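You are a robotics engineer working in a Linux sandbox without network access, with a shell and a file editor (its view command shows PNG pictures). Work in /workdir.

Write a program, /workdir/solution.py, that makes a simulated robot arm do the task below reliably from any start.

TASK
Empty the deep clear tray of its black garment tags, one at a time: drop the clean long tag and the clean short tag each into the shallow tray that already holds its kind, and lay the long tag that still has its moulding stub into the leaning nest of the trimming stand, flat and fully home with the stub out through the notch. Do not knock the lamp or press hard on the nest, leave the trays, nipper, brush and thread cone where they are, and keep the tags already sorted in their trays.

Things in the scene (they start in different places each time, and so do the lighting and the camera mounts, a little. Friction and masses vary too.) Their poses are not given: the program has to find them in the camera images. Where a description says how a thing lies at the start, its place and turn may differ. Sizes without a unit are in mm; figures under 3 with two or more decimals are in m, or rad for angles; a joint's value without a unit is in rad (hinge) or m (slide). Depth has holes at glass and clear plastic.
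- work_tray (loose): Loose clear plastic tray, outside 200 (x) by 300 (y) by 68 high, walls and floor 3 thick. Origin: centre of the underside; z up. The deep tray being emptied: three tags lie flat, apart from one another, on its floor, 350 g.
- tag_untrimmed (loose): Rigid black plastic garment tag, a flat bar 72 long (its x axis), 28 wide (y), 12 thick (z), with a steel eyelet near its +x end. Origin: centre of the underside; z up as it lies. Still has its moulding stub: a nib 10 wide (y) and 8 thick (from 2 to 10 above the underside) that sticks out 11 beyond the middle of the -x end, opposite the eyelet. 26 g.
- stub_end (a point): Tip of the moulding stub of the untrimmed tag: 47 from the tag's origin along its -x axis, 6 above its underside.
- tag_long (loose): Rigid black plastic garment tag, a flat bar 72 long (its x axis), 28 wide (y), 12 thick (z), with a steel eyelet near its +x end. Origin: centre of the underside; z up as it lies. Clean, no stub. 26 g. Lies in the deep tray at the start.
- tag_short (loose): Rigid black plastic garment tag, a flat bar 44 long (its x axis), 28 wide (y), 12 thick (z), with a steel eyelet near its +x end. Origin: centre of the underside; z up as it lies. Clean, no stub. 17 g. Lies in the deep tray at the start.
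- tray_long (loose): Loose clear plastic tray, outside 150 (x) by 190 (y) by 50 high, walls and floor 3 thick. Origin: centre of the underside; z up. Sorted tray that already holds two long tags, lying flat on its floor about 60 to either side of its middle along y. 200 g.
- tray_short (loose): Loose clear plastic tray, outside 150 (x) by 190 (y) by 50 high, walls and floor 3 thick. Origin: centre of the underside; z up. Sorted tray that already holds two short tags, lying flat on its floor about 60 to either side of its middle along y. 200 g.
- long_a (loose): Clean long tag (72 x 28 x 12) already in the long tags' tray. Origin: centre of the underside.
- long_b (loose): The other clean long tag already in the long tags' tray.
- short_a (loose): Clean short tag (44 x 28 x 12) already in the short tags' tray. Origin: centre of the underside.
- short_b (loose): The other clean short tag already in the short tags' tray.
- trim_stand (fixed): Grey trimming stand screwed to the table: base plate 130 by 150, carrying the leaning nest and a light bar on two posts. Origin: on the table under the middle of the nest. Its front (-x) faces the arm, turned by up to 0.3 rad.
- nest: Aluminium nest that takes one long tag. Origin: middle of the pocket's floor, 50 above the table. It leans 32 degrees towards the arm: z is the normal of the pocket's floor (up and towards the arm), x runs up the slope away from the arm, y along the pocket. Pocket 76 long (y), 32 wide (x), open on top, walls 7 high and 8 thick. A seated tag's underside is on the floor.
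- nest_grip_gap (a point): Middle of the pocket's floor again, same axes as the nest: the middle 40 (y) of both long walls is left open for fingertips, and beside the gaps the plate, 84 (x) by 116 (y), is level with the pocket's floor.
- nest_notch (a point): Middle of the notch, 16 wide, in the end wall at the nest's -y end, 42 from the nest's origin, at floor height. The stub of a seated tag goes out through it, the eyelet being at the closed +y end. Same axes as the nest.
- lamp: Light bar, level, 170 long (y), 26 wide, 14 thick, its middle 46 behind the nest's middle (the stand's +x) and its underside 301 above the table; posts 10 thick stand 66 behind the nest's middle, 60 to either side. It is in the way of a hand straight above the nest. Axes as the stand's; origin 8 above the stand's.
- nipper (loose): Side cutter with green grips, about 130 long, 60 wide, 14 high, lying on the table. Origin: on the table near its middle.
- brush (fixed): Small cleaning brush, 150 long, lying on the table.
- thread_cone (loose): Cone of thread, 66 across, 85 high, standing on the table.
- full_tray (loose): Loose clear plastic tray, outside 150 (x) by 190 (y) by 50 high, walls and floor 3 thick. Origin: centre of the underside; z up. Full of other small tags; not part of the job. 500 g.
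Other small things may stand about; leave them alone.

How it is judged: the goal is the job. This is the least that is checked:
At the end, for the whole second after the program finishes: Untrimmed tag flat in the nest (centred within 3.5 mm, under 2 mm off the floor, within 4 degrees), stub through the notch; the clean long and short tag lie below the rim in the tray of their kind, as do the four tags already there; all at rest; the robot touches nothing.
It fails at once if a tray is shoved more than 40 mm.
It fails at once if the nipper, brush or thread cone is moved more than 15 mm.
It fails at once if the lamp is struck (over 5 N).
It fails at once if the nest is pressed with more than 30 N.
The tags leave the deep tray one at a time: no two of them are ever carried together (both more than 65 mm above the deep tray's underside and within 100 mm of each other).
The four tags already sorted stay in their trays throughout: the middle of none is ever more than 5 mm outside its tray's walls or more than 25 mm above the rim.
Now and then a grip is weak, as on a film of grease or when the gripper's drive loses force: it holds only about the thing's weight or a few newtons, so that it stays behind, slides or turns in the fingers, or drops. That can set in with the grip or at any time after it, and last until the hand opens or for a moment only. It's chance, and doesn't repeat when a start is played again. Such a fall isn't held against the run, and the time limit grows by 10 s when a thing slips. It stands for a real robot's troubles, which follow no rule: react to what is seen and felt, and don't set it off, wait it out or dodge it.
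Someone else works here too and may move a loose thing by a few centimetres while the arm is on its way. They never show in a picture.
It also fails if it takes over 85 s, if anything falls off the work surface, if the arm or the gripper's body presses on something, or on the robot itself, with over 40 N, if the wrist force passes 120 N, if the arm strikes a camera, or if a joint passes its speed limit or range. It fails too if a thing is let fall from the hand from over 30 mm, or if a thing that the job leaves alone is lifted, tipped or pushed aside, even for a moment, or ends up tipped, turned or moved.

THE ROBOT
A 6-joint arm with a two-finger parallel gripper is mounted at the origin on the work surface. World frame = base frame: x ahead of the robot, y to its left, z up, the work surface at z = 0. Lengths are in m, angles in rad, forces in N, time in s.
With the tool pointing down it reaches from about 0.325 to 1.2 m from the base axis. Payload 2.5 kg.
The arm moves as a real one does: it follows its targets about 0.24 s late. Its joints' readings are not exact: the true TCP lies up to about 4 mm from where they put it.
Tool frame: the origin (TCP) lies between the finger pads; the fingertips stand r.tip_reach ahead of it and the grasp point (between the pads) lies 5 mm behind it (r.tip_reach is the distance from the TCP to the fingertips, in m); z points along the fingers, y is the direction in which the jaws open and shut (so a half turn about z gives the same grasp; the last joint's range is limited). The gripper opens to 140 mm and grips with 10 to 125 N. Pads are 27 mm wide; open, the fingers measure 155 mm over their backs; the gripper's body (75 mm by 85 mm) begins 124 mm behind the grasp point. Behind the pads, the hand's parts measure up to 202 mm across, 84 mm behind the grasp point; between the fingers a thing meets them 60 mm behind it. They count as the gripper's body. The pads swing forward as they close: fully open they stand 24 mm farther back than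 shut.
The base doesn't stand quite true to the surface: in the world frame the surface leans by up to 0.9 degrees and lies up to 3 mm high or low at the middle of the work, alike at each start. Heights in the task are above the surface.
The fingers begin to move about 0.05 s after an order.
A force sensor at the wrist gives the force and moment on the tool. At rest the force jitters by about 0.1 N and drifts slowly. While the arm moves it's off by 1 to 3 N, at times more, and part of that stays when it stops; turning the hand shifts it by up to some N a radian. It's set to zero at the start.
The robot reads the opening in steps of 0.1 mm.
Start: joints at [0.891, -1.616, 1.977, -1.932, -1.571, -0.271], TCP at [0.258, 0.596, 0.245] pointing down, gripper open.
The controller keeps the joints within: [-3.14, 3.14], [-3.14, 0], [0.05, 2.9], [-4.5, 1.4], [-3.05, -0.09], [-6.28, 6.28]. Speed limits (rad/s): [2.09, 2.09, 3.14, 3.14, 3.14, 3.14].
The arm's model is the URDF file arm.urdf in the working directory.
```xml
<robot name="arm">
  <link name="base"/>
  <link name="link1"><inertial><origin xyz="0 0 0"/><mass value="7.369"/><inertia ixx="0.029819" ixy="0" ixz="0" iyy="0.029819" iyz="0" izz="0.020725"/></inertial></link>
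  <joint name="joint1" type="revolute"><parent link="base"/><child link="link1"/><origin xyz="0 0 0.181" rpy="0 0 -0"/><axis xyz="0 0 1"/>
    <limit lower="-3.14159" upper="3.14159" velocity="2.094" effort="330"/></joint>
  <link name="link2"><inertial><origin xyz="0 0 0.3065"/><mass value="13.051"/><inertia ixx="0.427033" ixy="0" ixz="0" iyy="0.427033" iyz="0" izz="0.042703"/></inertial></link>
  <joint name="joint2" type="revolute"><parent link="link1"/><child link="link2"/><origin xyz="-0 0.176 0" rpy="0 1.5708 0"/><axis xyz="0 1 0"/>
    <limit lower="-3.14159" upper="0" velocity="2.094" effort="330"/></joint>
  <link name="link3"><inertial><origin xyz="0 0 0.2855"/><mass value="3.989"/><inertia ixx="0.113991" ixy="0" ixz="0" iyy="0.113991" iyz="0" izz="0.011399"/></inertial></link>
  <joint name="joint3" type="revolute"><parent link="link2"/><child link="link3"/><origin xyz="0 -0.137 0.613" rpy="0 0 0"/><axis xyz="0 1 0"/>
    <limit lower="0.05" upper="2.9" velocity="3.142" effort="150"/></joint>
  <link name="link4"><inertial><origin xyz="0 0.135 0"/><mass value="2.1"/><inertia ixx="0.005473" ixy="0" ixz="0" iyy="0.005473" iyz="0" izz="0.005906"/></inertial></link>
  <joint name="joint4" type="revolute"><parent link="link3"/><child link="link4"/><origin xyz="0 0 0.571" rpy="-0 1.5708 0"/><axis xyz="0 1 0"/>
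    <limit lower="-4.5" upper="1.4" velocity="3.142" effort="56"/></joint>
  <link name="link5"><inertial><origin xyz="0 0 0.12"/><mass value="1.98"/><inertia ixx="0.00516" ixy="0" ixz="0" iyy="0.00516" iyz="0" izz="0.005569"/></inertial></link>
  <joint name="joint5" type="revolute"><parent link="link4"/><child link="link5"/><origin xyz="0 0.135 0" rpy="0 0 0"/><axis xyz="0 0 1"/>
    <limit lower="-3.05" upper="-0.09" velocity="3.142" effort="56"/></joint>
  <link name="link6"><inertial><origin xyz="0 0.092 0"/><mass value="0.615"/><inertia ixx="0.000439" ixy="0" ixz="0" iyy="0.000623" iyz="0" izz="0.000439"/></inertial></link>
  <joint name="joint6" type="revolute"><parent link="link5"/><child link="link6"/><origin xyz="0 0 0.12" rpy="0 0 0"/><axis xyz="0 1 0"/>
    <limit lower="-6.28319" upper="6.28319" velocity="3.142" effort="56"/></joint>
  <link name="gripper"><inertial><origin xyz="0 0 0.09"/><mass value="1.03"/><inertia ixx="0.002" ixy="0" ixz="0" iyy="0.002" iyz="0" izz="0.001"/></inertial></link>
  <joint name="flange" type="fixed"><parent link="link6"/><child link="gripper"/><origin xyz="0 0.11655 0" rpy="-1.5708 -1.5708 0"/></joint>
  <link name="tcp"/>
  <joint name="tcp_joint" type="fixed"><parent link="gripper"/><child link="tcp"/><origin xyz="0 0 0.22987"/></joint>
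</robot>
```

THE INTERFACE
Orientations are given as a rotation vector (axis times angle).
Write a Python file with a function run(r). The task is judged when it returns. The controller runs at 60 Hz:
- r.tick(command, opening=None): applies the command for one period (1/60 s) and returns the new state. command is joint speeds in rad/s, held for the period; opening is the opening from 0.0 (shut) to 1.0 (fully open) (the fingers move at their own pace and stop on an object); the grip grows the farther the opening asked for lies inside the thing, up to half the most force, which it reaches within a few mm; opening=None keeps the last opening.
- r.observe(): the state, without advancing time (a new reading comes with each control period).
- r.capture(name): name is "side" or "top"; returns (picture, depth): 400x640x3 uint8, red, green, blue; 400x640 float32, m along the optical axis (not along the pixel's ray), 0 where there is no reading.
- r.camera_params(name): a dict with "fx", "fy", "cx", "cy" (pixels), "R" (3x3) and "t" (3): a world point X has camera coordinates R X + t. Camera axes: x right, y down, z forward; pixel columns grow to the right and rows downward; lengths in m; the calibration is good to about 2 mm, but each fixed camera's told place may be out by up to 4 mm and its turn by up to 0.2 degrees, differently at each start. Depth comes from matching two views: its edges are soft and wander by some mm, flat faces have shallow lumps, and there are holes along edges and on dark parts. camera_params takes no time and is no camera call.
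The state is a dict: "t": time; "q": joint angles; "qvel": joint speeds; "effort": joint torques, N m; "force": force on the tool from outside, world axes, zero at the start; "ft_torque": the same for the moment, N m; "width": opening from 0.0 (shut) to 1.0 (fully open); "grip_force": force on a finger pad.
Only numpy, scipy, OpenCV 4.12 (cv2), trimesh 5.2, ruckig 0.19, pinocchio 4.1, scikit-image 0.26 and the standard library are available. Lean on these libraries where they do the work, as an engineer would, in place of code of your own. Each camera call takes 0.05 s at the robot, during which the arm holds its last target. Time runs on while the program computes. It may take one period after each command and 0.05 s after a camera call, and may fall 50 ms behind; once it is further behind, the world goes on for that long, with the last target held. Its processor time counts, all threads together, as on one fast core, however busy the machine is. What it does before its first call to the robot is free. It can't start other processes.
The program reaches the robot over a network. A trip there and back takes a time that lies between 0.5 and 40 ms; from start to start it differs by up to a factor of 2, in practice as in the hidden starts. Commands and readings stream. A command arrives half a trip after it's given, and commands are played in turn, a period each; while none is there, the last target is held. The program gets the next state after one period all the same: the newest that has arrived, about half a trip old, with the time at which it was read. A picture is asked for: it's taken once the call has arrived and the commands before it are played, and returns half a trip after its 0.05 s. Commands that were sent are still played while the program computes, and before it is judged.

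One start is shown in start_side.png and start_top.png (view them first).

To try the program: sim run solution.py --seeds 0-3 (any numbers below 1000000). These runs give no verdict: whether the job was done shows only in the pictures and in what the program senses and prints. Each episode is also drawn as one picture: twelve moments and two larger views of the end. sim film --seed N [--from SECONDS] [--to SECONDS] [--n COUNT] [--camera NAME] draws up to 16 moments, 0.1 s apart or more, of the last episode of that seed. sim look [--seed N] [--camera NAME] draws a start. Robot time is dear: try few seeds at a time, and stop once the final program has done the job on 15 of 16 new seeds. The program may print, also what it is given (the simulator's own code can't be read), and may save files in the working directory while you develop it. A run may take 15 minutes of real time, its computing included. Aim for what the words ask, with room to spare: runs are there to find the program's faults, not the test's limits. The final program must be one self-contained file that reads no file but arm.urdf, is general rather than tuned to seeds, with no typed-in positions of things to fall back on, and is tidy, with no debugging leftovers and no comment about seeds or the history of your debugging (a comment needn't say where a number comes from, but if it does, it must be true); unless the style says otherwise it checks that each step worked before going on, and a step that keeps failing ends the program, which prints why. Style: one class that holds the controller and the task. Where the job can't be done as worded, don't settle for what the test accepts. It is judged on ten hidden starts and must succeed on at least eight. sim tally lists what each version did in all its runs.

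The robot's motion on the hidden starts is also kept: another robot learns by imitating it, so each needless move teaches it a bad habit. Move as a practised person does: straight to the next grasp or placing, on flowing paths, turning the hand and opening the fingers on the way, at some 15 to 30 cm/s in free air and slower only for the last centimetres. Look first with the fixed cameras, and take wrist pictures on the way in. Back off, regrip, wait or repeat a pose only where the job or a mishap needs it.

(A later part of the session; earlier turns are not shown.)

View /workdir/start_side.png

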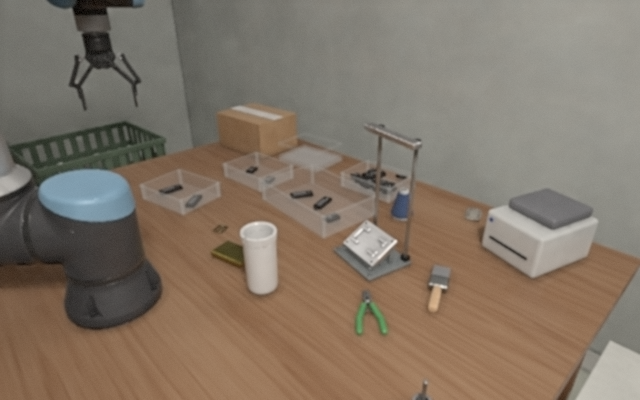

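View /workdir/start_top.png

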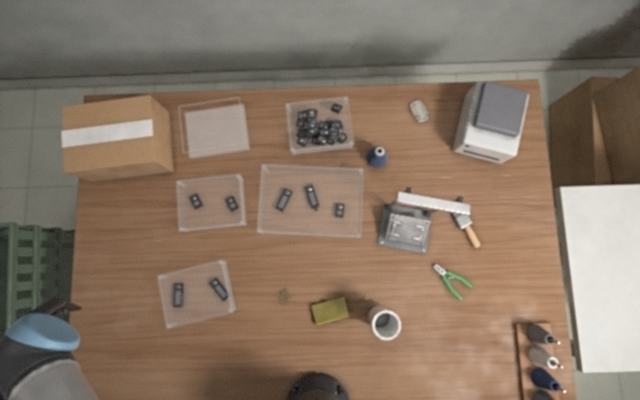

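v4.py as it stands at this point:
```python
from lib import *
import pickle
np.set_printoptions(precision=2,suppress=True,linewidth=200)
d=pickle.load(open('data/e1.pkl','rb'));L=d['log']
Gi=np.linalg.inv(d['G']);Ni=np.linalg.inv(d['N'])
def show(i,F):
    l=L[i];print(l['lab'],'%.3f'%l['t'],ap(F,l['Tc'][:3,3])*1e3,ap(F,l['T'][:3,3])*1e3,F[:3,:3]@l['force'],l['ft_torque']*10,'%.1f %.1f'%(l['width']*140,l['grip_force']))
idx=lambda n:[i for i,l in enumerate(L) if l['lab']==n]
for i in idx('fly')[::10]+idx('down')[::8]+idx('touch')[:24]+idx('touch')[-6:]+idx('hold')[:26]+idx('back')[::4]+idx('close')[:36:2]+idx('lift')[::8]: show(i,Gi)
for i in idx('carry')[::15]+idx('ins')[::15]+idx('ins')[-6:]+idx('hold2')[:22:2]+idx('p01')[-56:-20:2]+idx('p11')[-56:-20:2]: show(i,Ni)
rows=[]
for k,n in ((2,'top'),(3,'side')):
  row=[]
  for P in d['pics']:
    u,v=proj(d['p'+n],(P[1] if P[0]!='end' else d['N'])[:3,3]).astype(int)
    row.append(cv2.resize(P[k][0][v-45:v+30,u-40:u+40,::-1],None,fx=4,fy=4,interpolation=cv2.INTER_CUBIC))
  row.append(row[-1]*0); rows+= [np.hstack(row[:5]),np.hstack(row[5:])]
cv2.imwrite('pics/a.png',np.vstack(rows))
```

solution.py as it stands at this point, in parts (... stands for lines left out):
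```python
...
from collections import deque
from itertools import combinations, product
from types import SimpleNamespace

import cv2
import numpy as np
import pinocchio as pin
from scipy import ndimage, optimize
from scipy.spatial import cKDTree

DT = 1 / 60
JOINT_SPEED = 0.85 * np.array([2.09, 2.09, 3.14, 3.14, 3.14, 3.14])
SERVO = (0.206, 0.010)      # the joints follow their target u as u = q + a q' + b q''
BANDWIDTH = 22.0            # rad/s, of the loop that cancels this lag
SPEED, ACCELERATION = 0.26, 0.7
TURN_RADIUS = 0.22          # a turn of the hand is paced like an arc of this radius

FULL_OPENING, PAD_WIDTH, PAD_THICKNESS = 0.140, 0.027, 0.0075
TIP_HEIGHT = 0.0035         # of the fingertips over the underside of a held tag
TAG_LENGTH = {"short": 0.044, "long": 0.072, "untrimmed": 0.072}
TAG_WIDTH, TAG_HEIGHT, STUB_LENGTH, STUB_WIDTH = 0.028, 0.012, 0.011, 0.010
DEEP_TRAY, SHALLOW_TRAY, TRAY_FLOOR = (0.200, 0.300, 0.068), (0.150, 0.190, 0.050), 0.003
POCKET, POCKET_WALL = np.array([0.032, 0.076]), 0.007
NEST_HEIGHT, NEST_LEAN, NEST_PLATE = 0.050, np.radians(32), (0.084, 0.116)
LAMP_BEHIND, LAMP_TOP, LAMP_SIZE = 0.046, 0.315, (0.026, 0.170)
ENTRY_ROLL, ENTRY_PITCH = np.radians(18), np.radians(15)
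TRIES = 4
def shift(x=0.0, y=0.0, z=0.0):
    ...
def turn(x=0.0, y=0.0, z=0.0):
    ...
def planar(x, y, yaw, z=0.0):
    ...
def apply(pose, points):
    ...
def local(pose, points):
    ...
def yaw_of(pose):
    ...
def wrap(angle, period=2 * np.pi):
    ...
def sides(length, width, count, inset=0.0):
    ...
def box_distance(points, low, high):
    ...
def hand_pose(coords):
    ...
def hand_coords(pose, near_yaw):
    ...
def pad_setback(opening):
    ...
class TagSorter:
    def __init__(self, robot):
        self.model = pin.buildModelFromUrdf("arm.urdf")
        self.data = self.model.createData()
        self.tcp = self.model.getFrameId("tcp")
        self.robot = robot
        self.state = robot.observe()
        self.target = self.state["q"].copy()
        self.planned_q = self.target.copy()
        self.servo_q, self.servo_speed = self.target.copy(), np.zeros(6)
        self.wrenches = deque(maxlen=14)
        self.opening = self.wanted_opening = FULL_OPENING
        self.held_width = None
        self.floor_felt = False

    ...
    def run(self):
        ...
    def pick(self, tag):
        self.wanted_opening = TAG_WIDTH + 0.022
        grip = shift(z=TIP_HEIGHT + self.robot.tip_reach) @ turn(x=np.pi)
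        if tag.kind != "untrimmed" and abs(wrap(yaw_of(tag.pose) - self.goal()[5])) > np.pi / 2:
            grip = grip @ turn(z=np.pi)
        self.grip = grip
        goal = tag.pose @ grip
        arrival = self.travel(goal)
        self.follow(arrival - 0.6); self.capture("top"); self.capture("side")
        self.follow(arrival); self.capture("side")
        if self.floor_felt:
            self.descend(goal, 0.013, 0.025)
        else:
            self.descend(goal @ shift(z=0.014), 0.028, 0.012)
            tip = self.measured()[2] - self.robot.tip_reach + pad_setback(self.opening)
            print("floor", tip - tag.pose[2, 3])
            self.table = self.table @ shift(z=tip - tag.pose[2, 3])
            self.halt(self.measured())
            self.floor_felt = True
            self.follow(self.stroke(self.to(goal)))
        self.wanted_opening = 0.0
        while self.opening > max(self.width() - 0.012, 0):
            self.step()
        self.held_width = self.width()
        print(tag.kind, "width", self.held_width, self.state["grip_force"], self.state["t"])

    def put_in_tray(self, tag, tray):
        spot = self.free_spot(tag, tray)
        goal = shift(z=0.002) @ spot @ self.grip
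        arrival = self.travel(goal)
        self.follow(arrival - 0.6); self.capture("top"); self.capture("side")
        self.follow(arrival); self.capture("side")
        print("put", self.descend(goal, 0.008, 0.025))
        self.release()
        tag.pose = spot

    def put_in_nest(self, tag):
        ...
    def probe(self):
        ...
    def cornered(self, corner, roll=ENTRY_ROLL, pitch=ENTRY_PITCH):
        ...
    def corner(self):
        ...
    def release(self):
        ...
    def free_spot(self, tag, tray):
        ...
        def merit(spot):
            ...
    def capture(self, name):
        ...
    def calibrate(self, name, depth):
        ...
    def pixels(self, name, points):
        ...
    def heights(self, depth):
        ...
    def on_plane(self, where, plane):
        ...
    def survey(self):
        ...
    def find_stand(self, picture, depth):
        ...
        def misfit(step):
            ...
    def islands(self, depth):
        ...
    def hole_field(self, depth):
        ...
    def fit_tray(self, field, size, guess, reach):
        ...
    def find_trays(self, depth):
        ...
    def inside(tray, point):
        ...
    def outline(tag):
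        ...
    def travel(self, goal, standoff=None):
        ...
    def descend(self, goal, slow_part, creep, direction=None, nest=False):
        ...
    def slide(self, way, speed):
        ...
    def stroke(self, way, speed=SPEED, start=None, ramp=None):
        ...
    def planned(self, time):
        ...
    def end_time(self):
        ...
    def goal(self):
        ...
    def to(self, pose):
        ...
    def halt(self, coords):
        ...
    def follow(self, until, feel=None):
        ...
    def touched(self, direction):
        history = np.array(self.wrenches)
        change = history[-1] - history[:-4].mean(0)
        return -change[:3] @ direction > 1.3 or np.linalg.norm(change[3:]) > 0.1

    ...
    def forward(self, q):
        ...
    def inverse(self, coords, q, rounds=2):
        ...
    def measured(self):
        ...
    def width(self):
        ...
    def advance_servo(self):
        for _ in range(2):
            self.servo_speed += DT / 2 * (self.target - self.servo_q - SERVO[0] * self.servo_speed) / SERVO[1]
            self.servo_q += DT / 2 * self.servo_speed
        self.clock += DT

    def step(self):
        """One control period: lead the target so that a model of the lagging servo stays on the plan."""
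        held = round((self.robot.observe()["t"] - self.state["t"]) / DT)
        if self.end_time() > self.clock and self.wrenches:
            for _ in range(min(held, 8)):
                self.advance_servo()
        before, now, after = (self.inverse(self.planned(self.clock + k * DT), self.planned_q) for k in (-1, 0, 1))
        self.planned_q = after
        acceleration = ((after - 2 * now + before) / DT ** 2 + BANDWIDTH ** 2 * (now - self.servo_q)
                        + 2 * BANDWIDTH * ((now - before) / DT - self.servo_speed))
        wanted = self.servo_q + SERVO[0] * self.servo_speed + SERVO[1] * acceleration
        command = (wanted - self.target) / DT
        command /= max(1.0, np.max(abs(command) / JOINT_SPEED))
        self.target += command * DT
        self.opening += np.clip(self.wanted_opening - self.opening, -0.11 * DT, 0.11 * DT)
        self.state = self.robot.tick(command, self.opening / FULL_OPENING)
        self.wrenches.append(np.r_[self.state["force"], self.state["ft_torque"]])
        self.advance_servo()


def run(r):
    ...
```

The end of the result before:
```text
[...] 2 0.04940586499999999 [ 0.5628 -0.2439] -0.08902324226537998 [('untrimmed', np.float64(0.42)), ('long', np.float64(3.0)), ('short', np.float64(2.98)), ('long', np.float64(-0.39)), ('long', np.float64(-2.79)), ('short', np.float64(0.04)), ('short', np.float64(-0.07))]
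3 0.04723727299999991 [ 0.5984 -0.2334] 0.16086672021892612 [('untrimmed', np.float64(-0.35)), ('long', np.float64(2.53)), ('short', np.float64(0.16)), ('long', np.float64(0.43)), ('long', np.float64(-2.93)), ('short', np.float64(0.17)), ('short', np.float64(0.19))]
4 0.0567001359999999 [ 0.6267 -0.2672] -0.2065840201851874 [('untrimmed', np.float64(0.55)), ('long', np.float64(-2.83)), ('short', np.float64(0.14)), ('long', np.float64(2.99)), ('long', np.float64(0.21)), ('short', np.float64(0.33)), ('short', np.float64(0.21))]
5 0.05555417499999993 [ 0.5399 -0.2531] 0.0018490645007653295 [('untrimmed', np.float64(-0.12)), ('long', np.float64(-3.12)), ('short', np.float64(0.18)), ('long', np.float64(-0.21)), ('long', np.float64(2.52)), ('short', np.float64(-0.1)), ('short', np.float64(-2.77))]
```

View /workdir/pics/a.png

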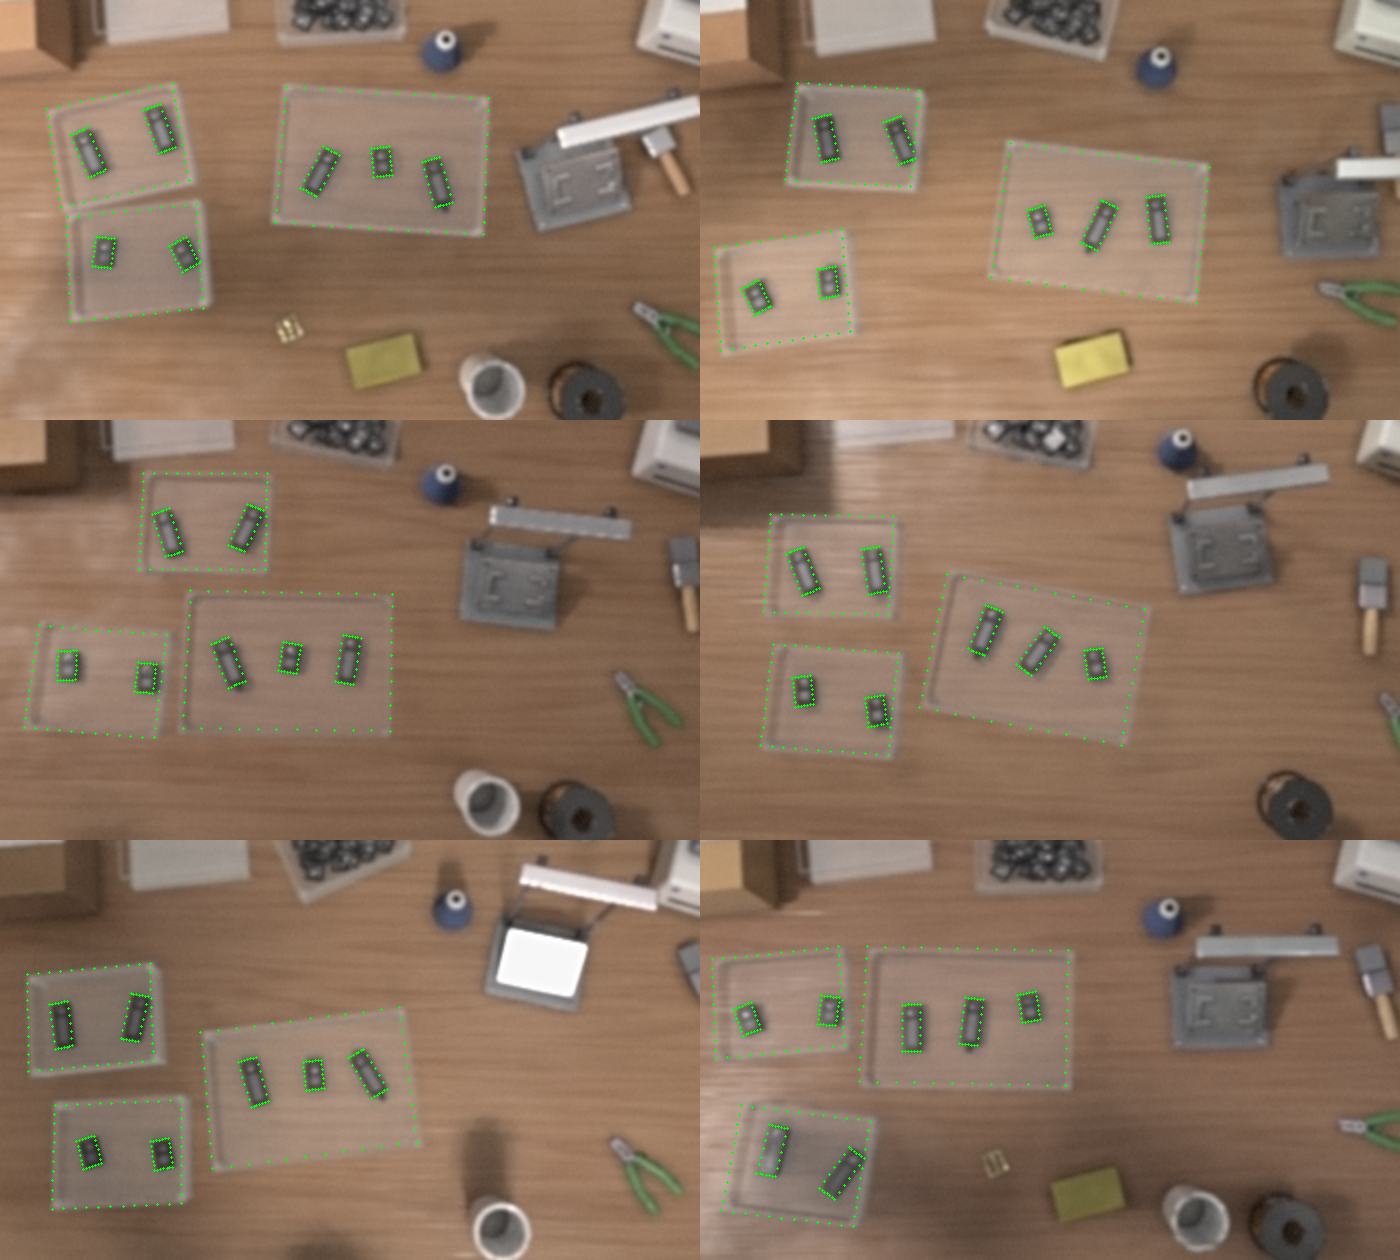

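```bash
cd /workdir; cat > wrap.txt <<'E'

import pickle,traceback
class Rec:
    def __init__(s,r): s.r=r; s.tip_reach=r.tip_reach; s.log=[]; s.pics=[]; s.a=None
    def observe(s): return s.r.observe()
    def camera_params(s,n): return s.r.camera_params(n)
    def capture(s,n):
        p=s.r.capture(n); st=s.r.observe(); s.pics.append((n,st['t'],st['q'],p)); return p
    def tick(s,c,o=None):
        st=s.r.tick(c,o); a=s.a; s.log.append(dict(st,c=c,o=o,ref=a.planned(a.clock),clock=a.clock,tz=a.table[2,3])); return st
def run(r):
    np.set_printoptions(precision=2,suppress=True,linewidth=200)
    R=Rec(r); a=R.a=Dev(R)
    try: a.run()
    except RuntimeError as e: print('Stopped:',e)
    except Exception: print(traceback.format_exc())
    R.capture('top');R.capture('side')
    k='%04d'%(abs(r.camera_params('top')['t'][0])*1e7%1e4); print('KEY',k)
    pickle.dump(dict(log=R.log,pics=R.pics,ptop=r.camera_params('top'),pside=r.camera_params('side'),**{n:getattr(a,n,None) for n in('table','nest','stand','tags','trays','grip')}),open(f'data/k{k}.pkl','wb'))
E
echo "class Dev(TagSorter): pass" > hook.txt
cat > dr.sh <<'E'
#!/bin/bash
cat solution.py ${2:-hook.txt} wrap.txt > devrun.py
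sim run devrun.py --seeds $1 > out.txt; cat out.txt
awk '/^seed [0-9]+:/{s=$2; sub(":","",s)} /KEY/{print "mv data/k"$2".pkl data/r"s".pkl"}' out.txt | sh
E
chmod +x dr.sh; ./dr.sh 1-2
cat > lg.py <<'E'
import pickle,sys
from solution import *
np.set_printoptions(precision=2,suppress=True,linewidth=220)
m=pin.buildModelFromUrdf('arm.urdf');D=m.createData()
def fk(q): pin.framesForwardKinematics(m,D,q); return D.oMf[m.getFrameId('tcp')].homogeneous
def load(s):
    d=pickle.load(open(f'data/r{s}.pkl','rb'));L=d['log']
    for l in L:
        T=d['table'].copy();T[2,3]=l['tz'];l['T']=np.linalg.solve(T,fk(l['q']))
    return d
def plot(d,t0,t1,name='pics/a.png'):
    L=[l for l in d['log'] if t0<=l['t']<=t1];t=np.array([l['t'] for l in L]);P=np.array([l['T'][:3,3] for l in L])
    rows=[('speed mm/s',np.c_[np.linalg.norm(np.gradient(P,t,axis=0),axis=1)*1e3],0,350),('z mm',P[:,2:]*1e3,0,130),('track err mm',(P-[l['ref'][:3] for l in L])*1e3,-5,5),('force',np.array([l['force'] for l in L]),-5,20),('torque-hp',np.array([L[i]['ft_torque']-np.mean([l['ft_torque'] for l in L[max(i-13,0):max(i-3,1)]],0) for i in range(len(L))]),-.2,.2),('width, grip',np.array([[l['width']*140,l['grip_force']] for l in L]),0,70),('cmd',np.array([l['c'] for l in L]),-2,2)]
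    im=np.full((170*len(rows),1700,3),255,np.uint8);C=[(0,0,220),(0,160,0),(220,0,0),(0,160,200),(200,0,200),(0,0,0)]
    X=(t-t[0])/(t[-1]-t[0])*1690
    for k in range(int(t[0])+1,int(t[-1])+1):
        x=int((k-t[0])/(t[-1]-t[0])*1690);cv2.line(im,(x,0),(x,9999),(225,)*3);cv2.putText(im,str(k),(x,len(im)-3),0,.45,(0,0,0))
    for i,(n,Y,lo,hi) in enumerate(rows):
        f=lambda y:170*i+165-(np.clip(y,lo,hi)-lo)/(hi-lo)*160
        cv2.line(im,(0,int(f(0))),(1700,int(f(0))),(180,)*3);cv2.putText(im,f'{n} {lo}..{hi}',(3,170*i+14),0,.5,(0,0,0))
        for j in range(Y.shape[1]): cv2.polylines(im,[np.c_[X,f(Y[:,j])].astype(np.int32)],False,C[j],1,cv2.LINE_AA)
    cv2.imwrite(name,im)
if __name__=='__main__': plot(load(sys.argv[1]),float(sys.argv[2]),float(sys.argv[3]),*sys.argv[4:])
E
python3 lg.py 1 0 99
```

View /workdir/pics/a.png

```text
seed 1: ran (26.33 s, 0.19 s of it while the program computed)
  peaks (forces smoothed over 0.04 s; joint_speed as a share of its limit): {'wrist_N': 3.57, 'joint_speed': 0.5}
  printed:
    floor 0.018556387531730608
    short width 0.005054 0.0 4.075
    spot 0.024 0.0 0 0.015564516551794222
    put True
    long width 0.005054 0.0 10.2833
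    spot -0.012 -0.007 0.3 0.013591021724364247
    put True
    untrimmed width 0.005054 0.0 16.0833
    True
    False
    False
    HOME [18.86 20.82  8.59] 22.825
    True
    KEY 0016
seed 2: ran (23.64 s, 0.12 s of it while the program computed)
  peaks (forces smoothed over 0.04 s; joint_speed as a share of its limit): {'wrist_N': 4.96, 'joint_speed': 0.38}
  printed:
    floor 0.018572972832418298
    short width 0.005054 0.0 3.825
    spot 0.0 0.0 0 0.017415485766404178
    put True
    long width 0.005054 0.0 8.85
    spot 0.012000000000000004 0.007000000000000001 0 0.01730537780052751
    put True
    untrimmed width 0.005054 0.0 13.4417
    True
    False
    False
    HOME [19.   20.55  8.48] 20.2
    True
    KEY 4177
seed 1 drawn, picture: /workdir/pics/film_9_1.png
seed 2 drawn, picture: /workdir/pics/film_9_2.png
2 run
```

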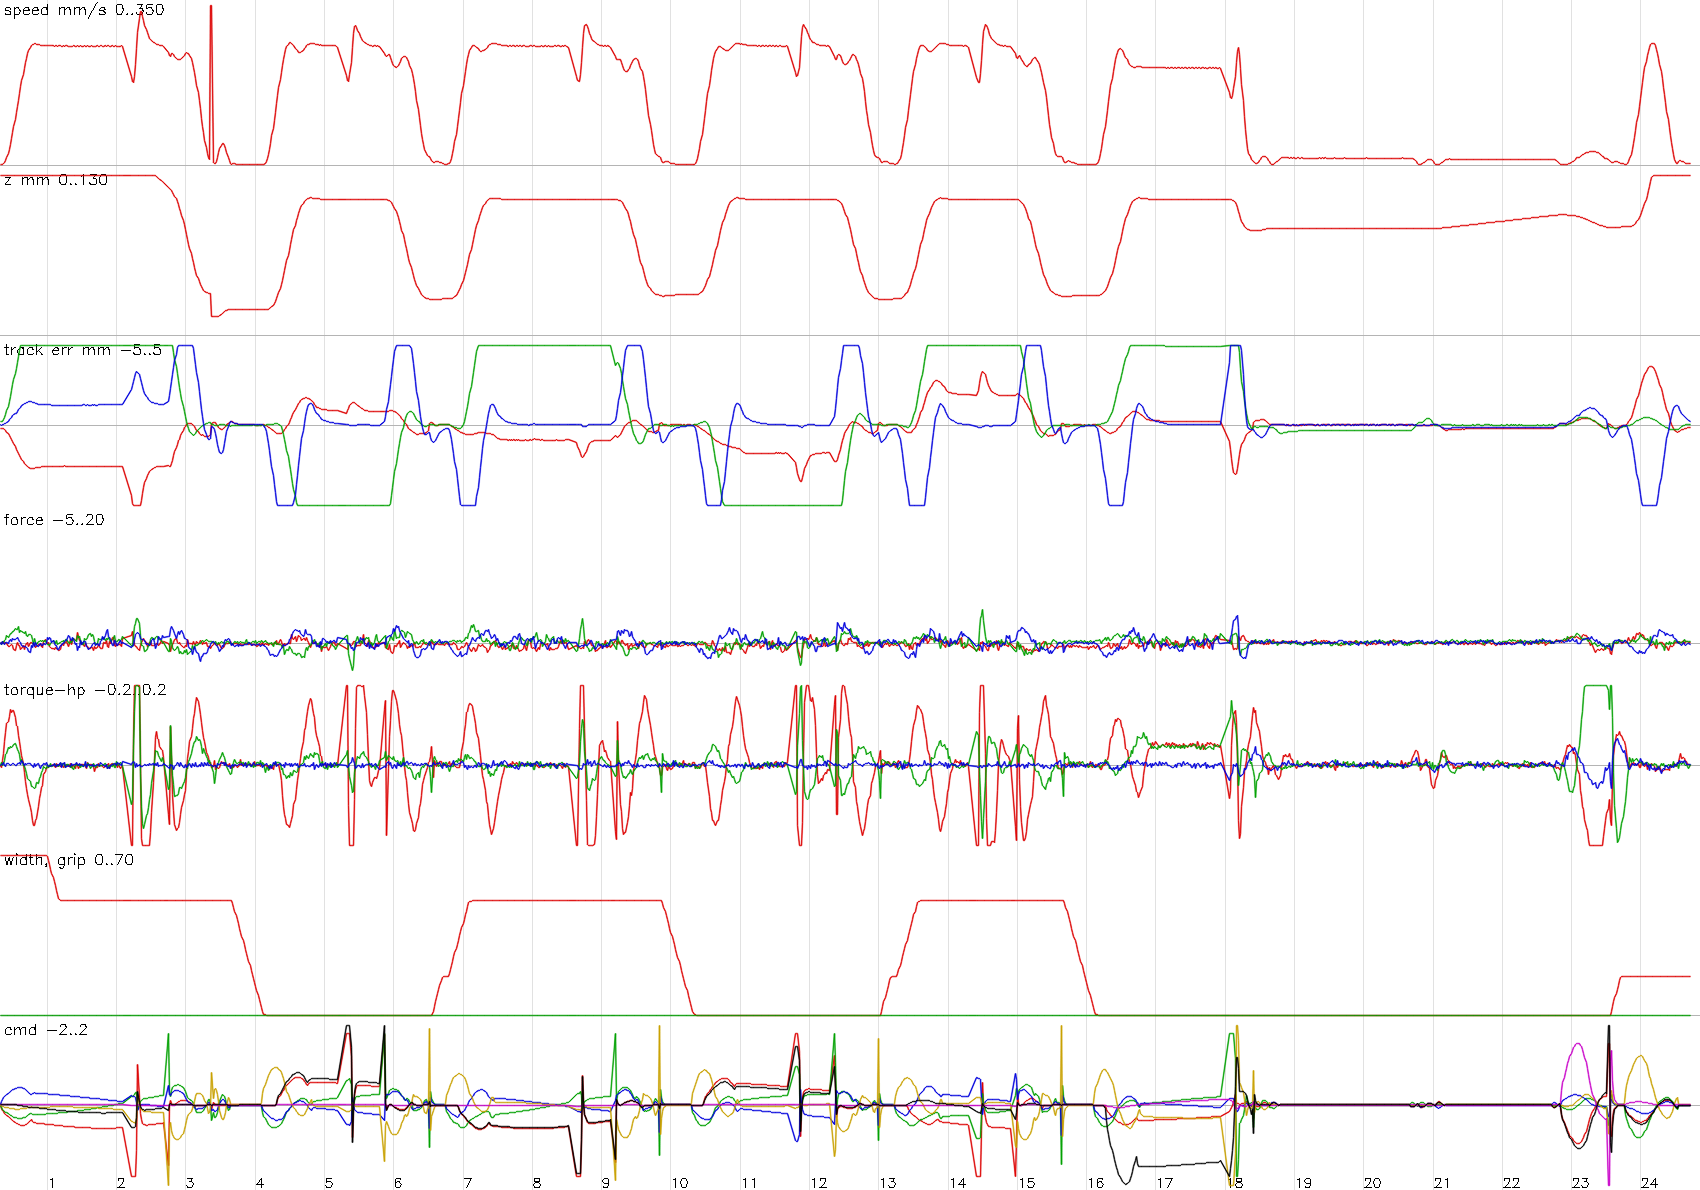

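```bash
cd /workdir; python3 - <<'E'
s=open('solution.py').read()
def rep(a,b):
    global s
    assert a in s,a
    s=s.replace(a,b)
rep("from scipy import ndimage, optimize","from scipy import linalg, ndimage, optimize")
rep("BANDWIDTH = 22.0            # rad/s, of the loop that cancels this lag\n","")
rep("self.servo_q, self.servo_speed = self.target.copy(), np.zeros(6)","""self.servo = np.array([self.target, np.zeros(6)])
        a, b = SERVO
        self.servo_step = linalg.expm(DT * np.array([[0, 1, 0], [-1 / b, -a / b, 1 / b], [0, 0, 0]]))[:2]
        self.calm_for = 0.0""")
rep("""        for _ in range(2):
            self.servo_speed += DT / 2 * (self.target - self.servo_q - SERVO[0] * self.servo_speed) / SERVO[1]
            self.servo_q += DT / 2 * self.servo_speed
""","""        self.servo = self.servo_step @ np.vstack([self.servo, self.target])
""")
rep("""        acceleration = ((after - 2 * now + before) / DT ** 2 + BANDWIDTH ** 2 * (now - self.servo_q)
                        + 2 * BANDWIDTH * ((now - before) / DT - self.servo_speed))
        wanted = self.servo_q + SERVO[0] * self.servo_speed + SERVO[1] * acceleration
""","""        q, speed = self.servo
        self.calm_for = self.calm_for + DT if abs(speed).max() < 0.08 else 0.0
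        bandwidth = 24.0 if self.calm_for else 10.0
        acceleration = ((after - 2 * now + before) / DT ** 2 + bandwidth ** 2 * (now - q)
                        + 2 * bandwidth * ((after - before) / (2 * DT) - speed))
        middle = speed + acceleration * DT / 2
        wanted = q + middle * (SERVO[0] + DT / 2) + acceleration * SERVO[1]
""")
rep("""        change = history[-1] - history[:-4].mean(0)
        return -change[:3] @ direction > 1.3 or np.linalg.norm(change[3:]) > 0.1
""","""        change = history[-1] - history[:-3].mean(0)
        if self.calm_for < 0.35:
            return -change[:3] @ direction > 3.0
        return -change[:3] @ direction > 1.2 or np.linalg.norm(change[3:]) > 0.07
""")
rep("deque(maxlen=14)","deque(maxlen=10)")
rep("self.follow(arrival - 0.6); self.capture(\"top\"); self.capture(\"side\")","self.follow(arrival - 0.6); self.capture(\"top\")")
open('solution.py','w').write(s)
E
./dr.sh 1-2;python3 lg.py 1 0 99
```

View /workdir/pics/a.png

```text
seed 1: ran (30.52 s, 0.18 s of it while the program computed)
  peaks (forces smoothed over 0.04 s; joint_speed as a share of its limit): {'wrist_N': 16.02, 'joint_speed': 0.5}
  printed:
    floor 0.004013743524103014
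    short width 0.024073 61.24072194099426 5.2333
    spot 0.024 0.0 0 0.015564516551794222
    put False
    long width 0.024073 61.30403995513916 12.2083
    spot -0.012 -0.007 0.3 0.013591021724364247
    put False
    untrimmed width 0.024073 61.333279609680176 18.8417
    True
    False
    False
    HOME [18.65 20.54  6.27] 25.9833
    False
    KEY 0016
seed 2: ran (27.72 s, 0.17 s of it while the program computed)
  peaks (forces smoothed over 0.04 s; joint_speed as a share of its limit): {'wrist_N': 25.73, 'joint_speed': 0.39}
  printed:
    floor 0.0022639299422798865
    short width 0.024073 61.243321895599365 5.1417
    spot 0.0 0.0 0 0.017415485766404178
    put False
    long width 0.024073 61.30417585372925 10.9583
    spot 0.012000000000000004 0.007000000000000001 0 0.01730537780052751
    put False
    untrimmed width 0.024073 61.2664581247418 16.3833
    True
    False
    False
    HOME [19.48 22.34 10.85] 23.1917
    False
    KEY 4177
seed 1 drawn, picture: /workdir/pics/film_11_1.png
seed 2 drawn, picture: /workdir/pics/film_11_2.png
2 run
```

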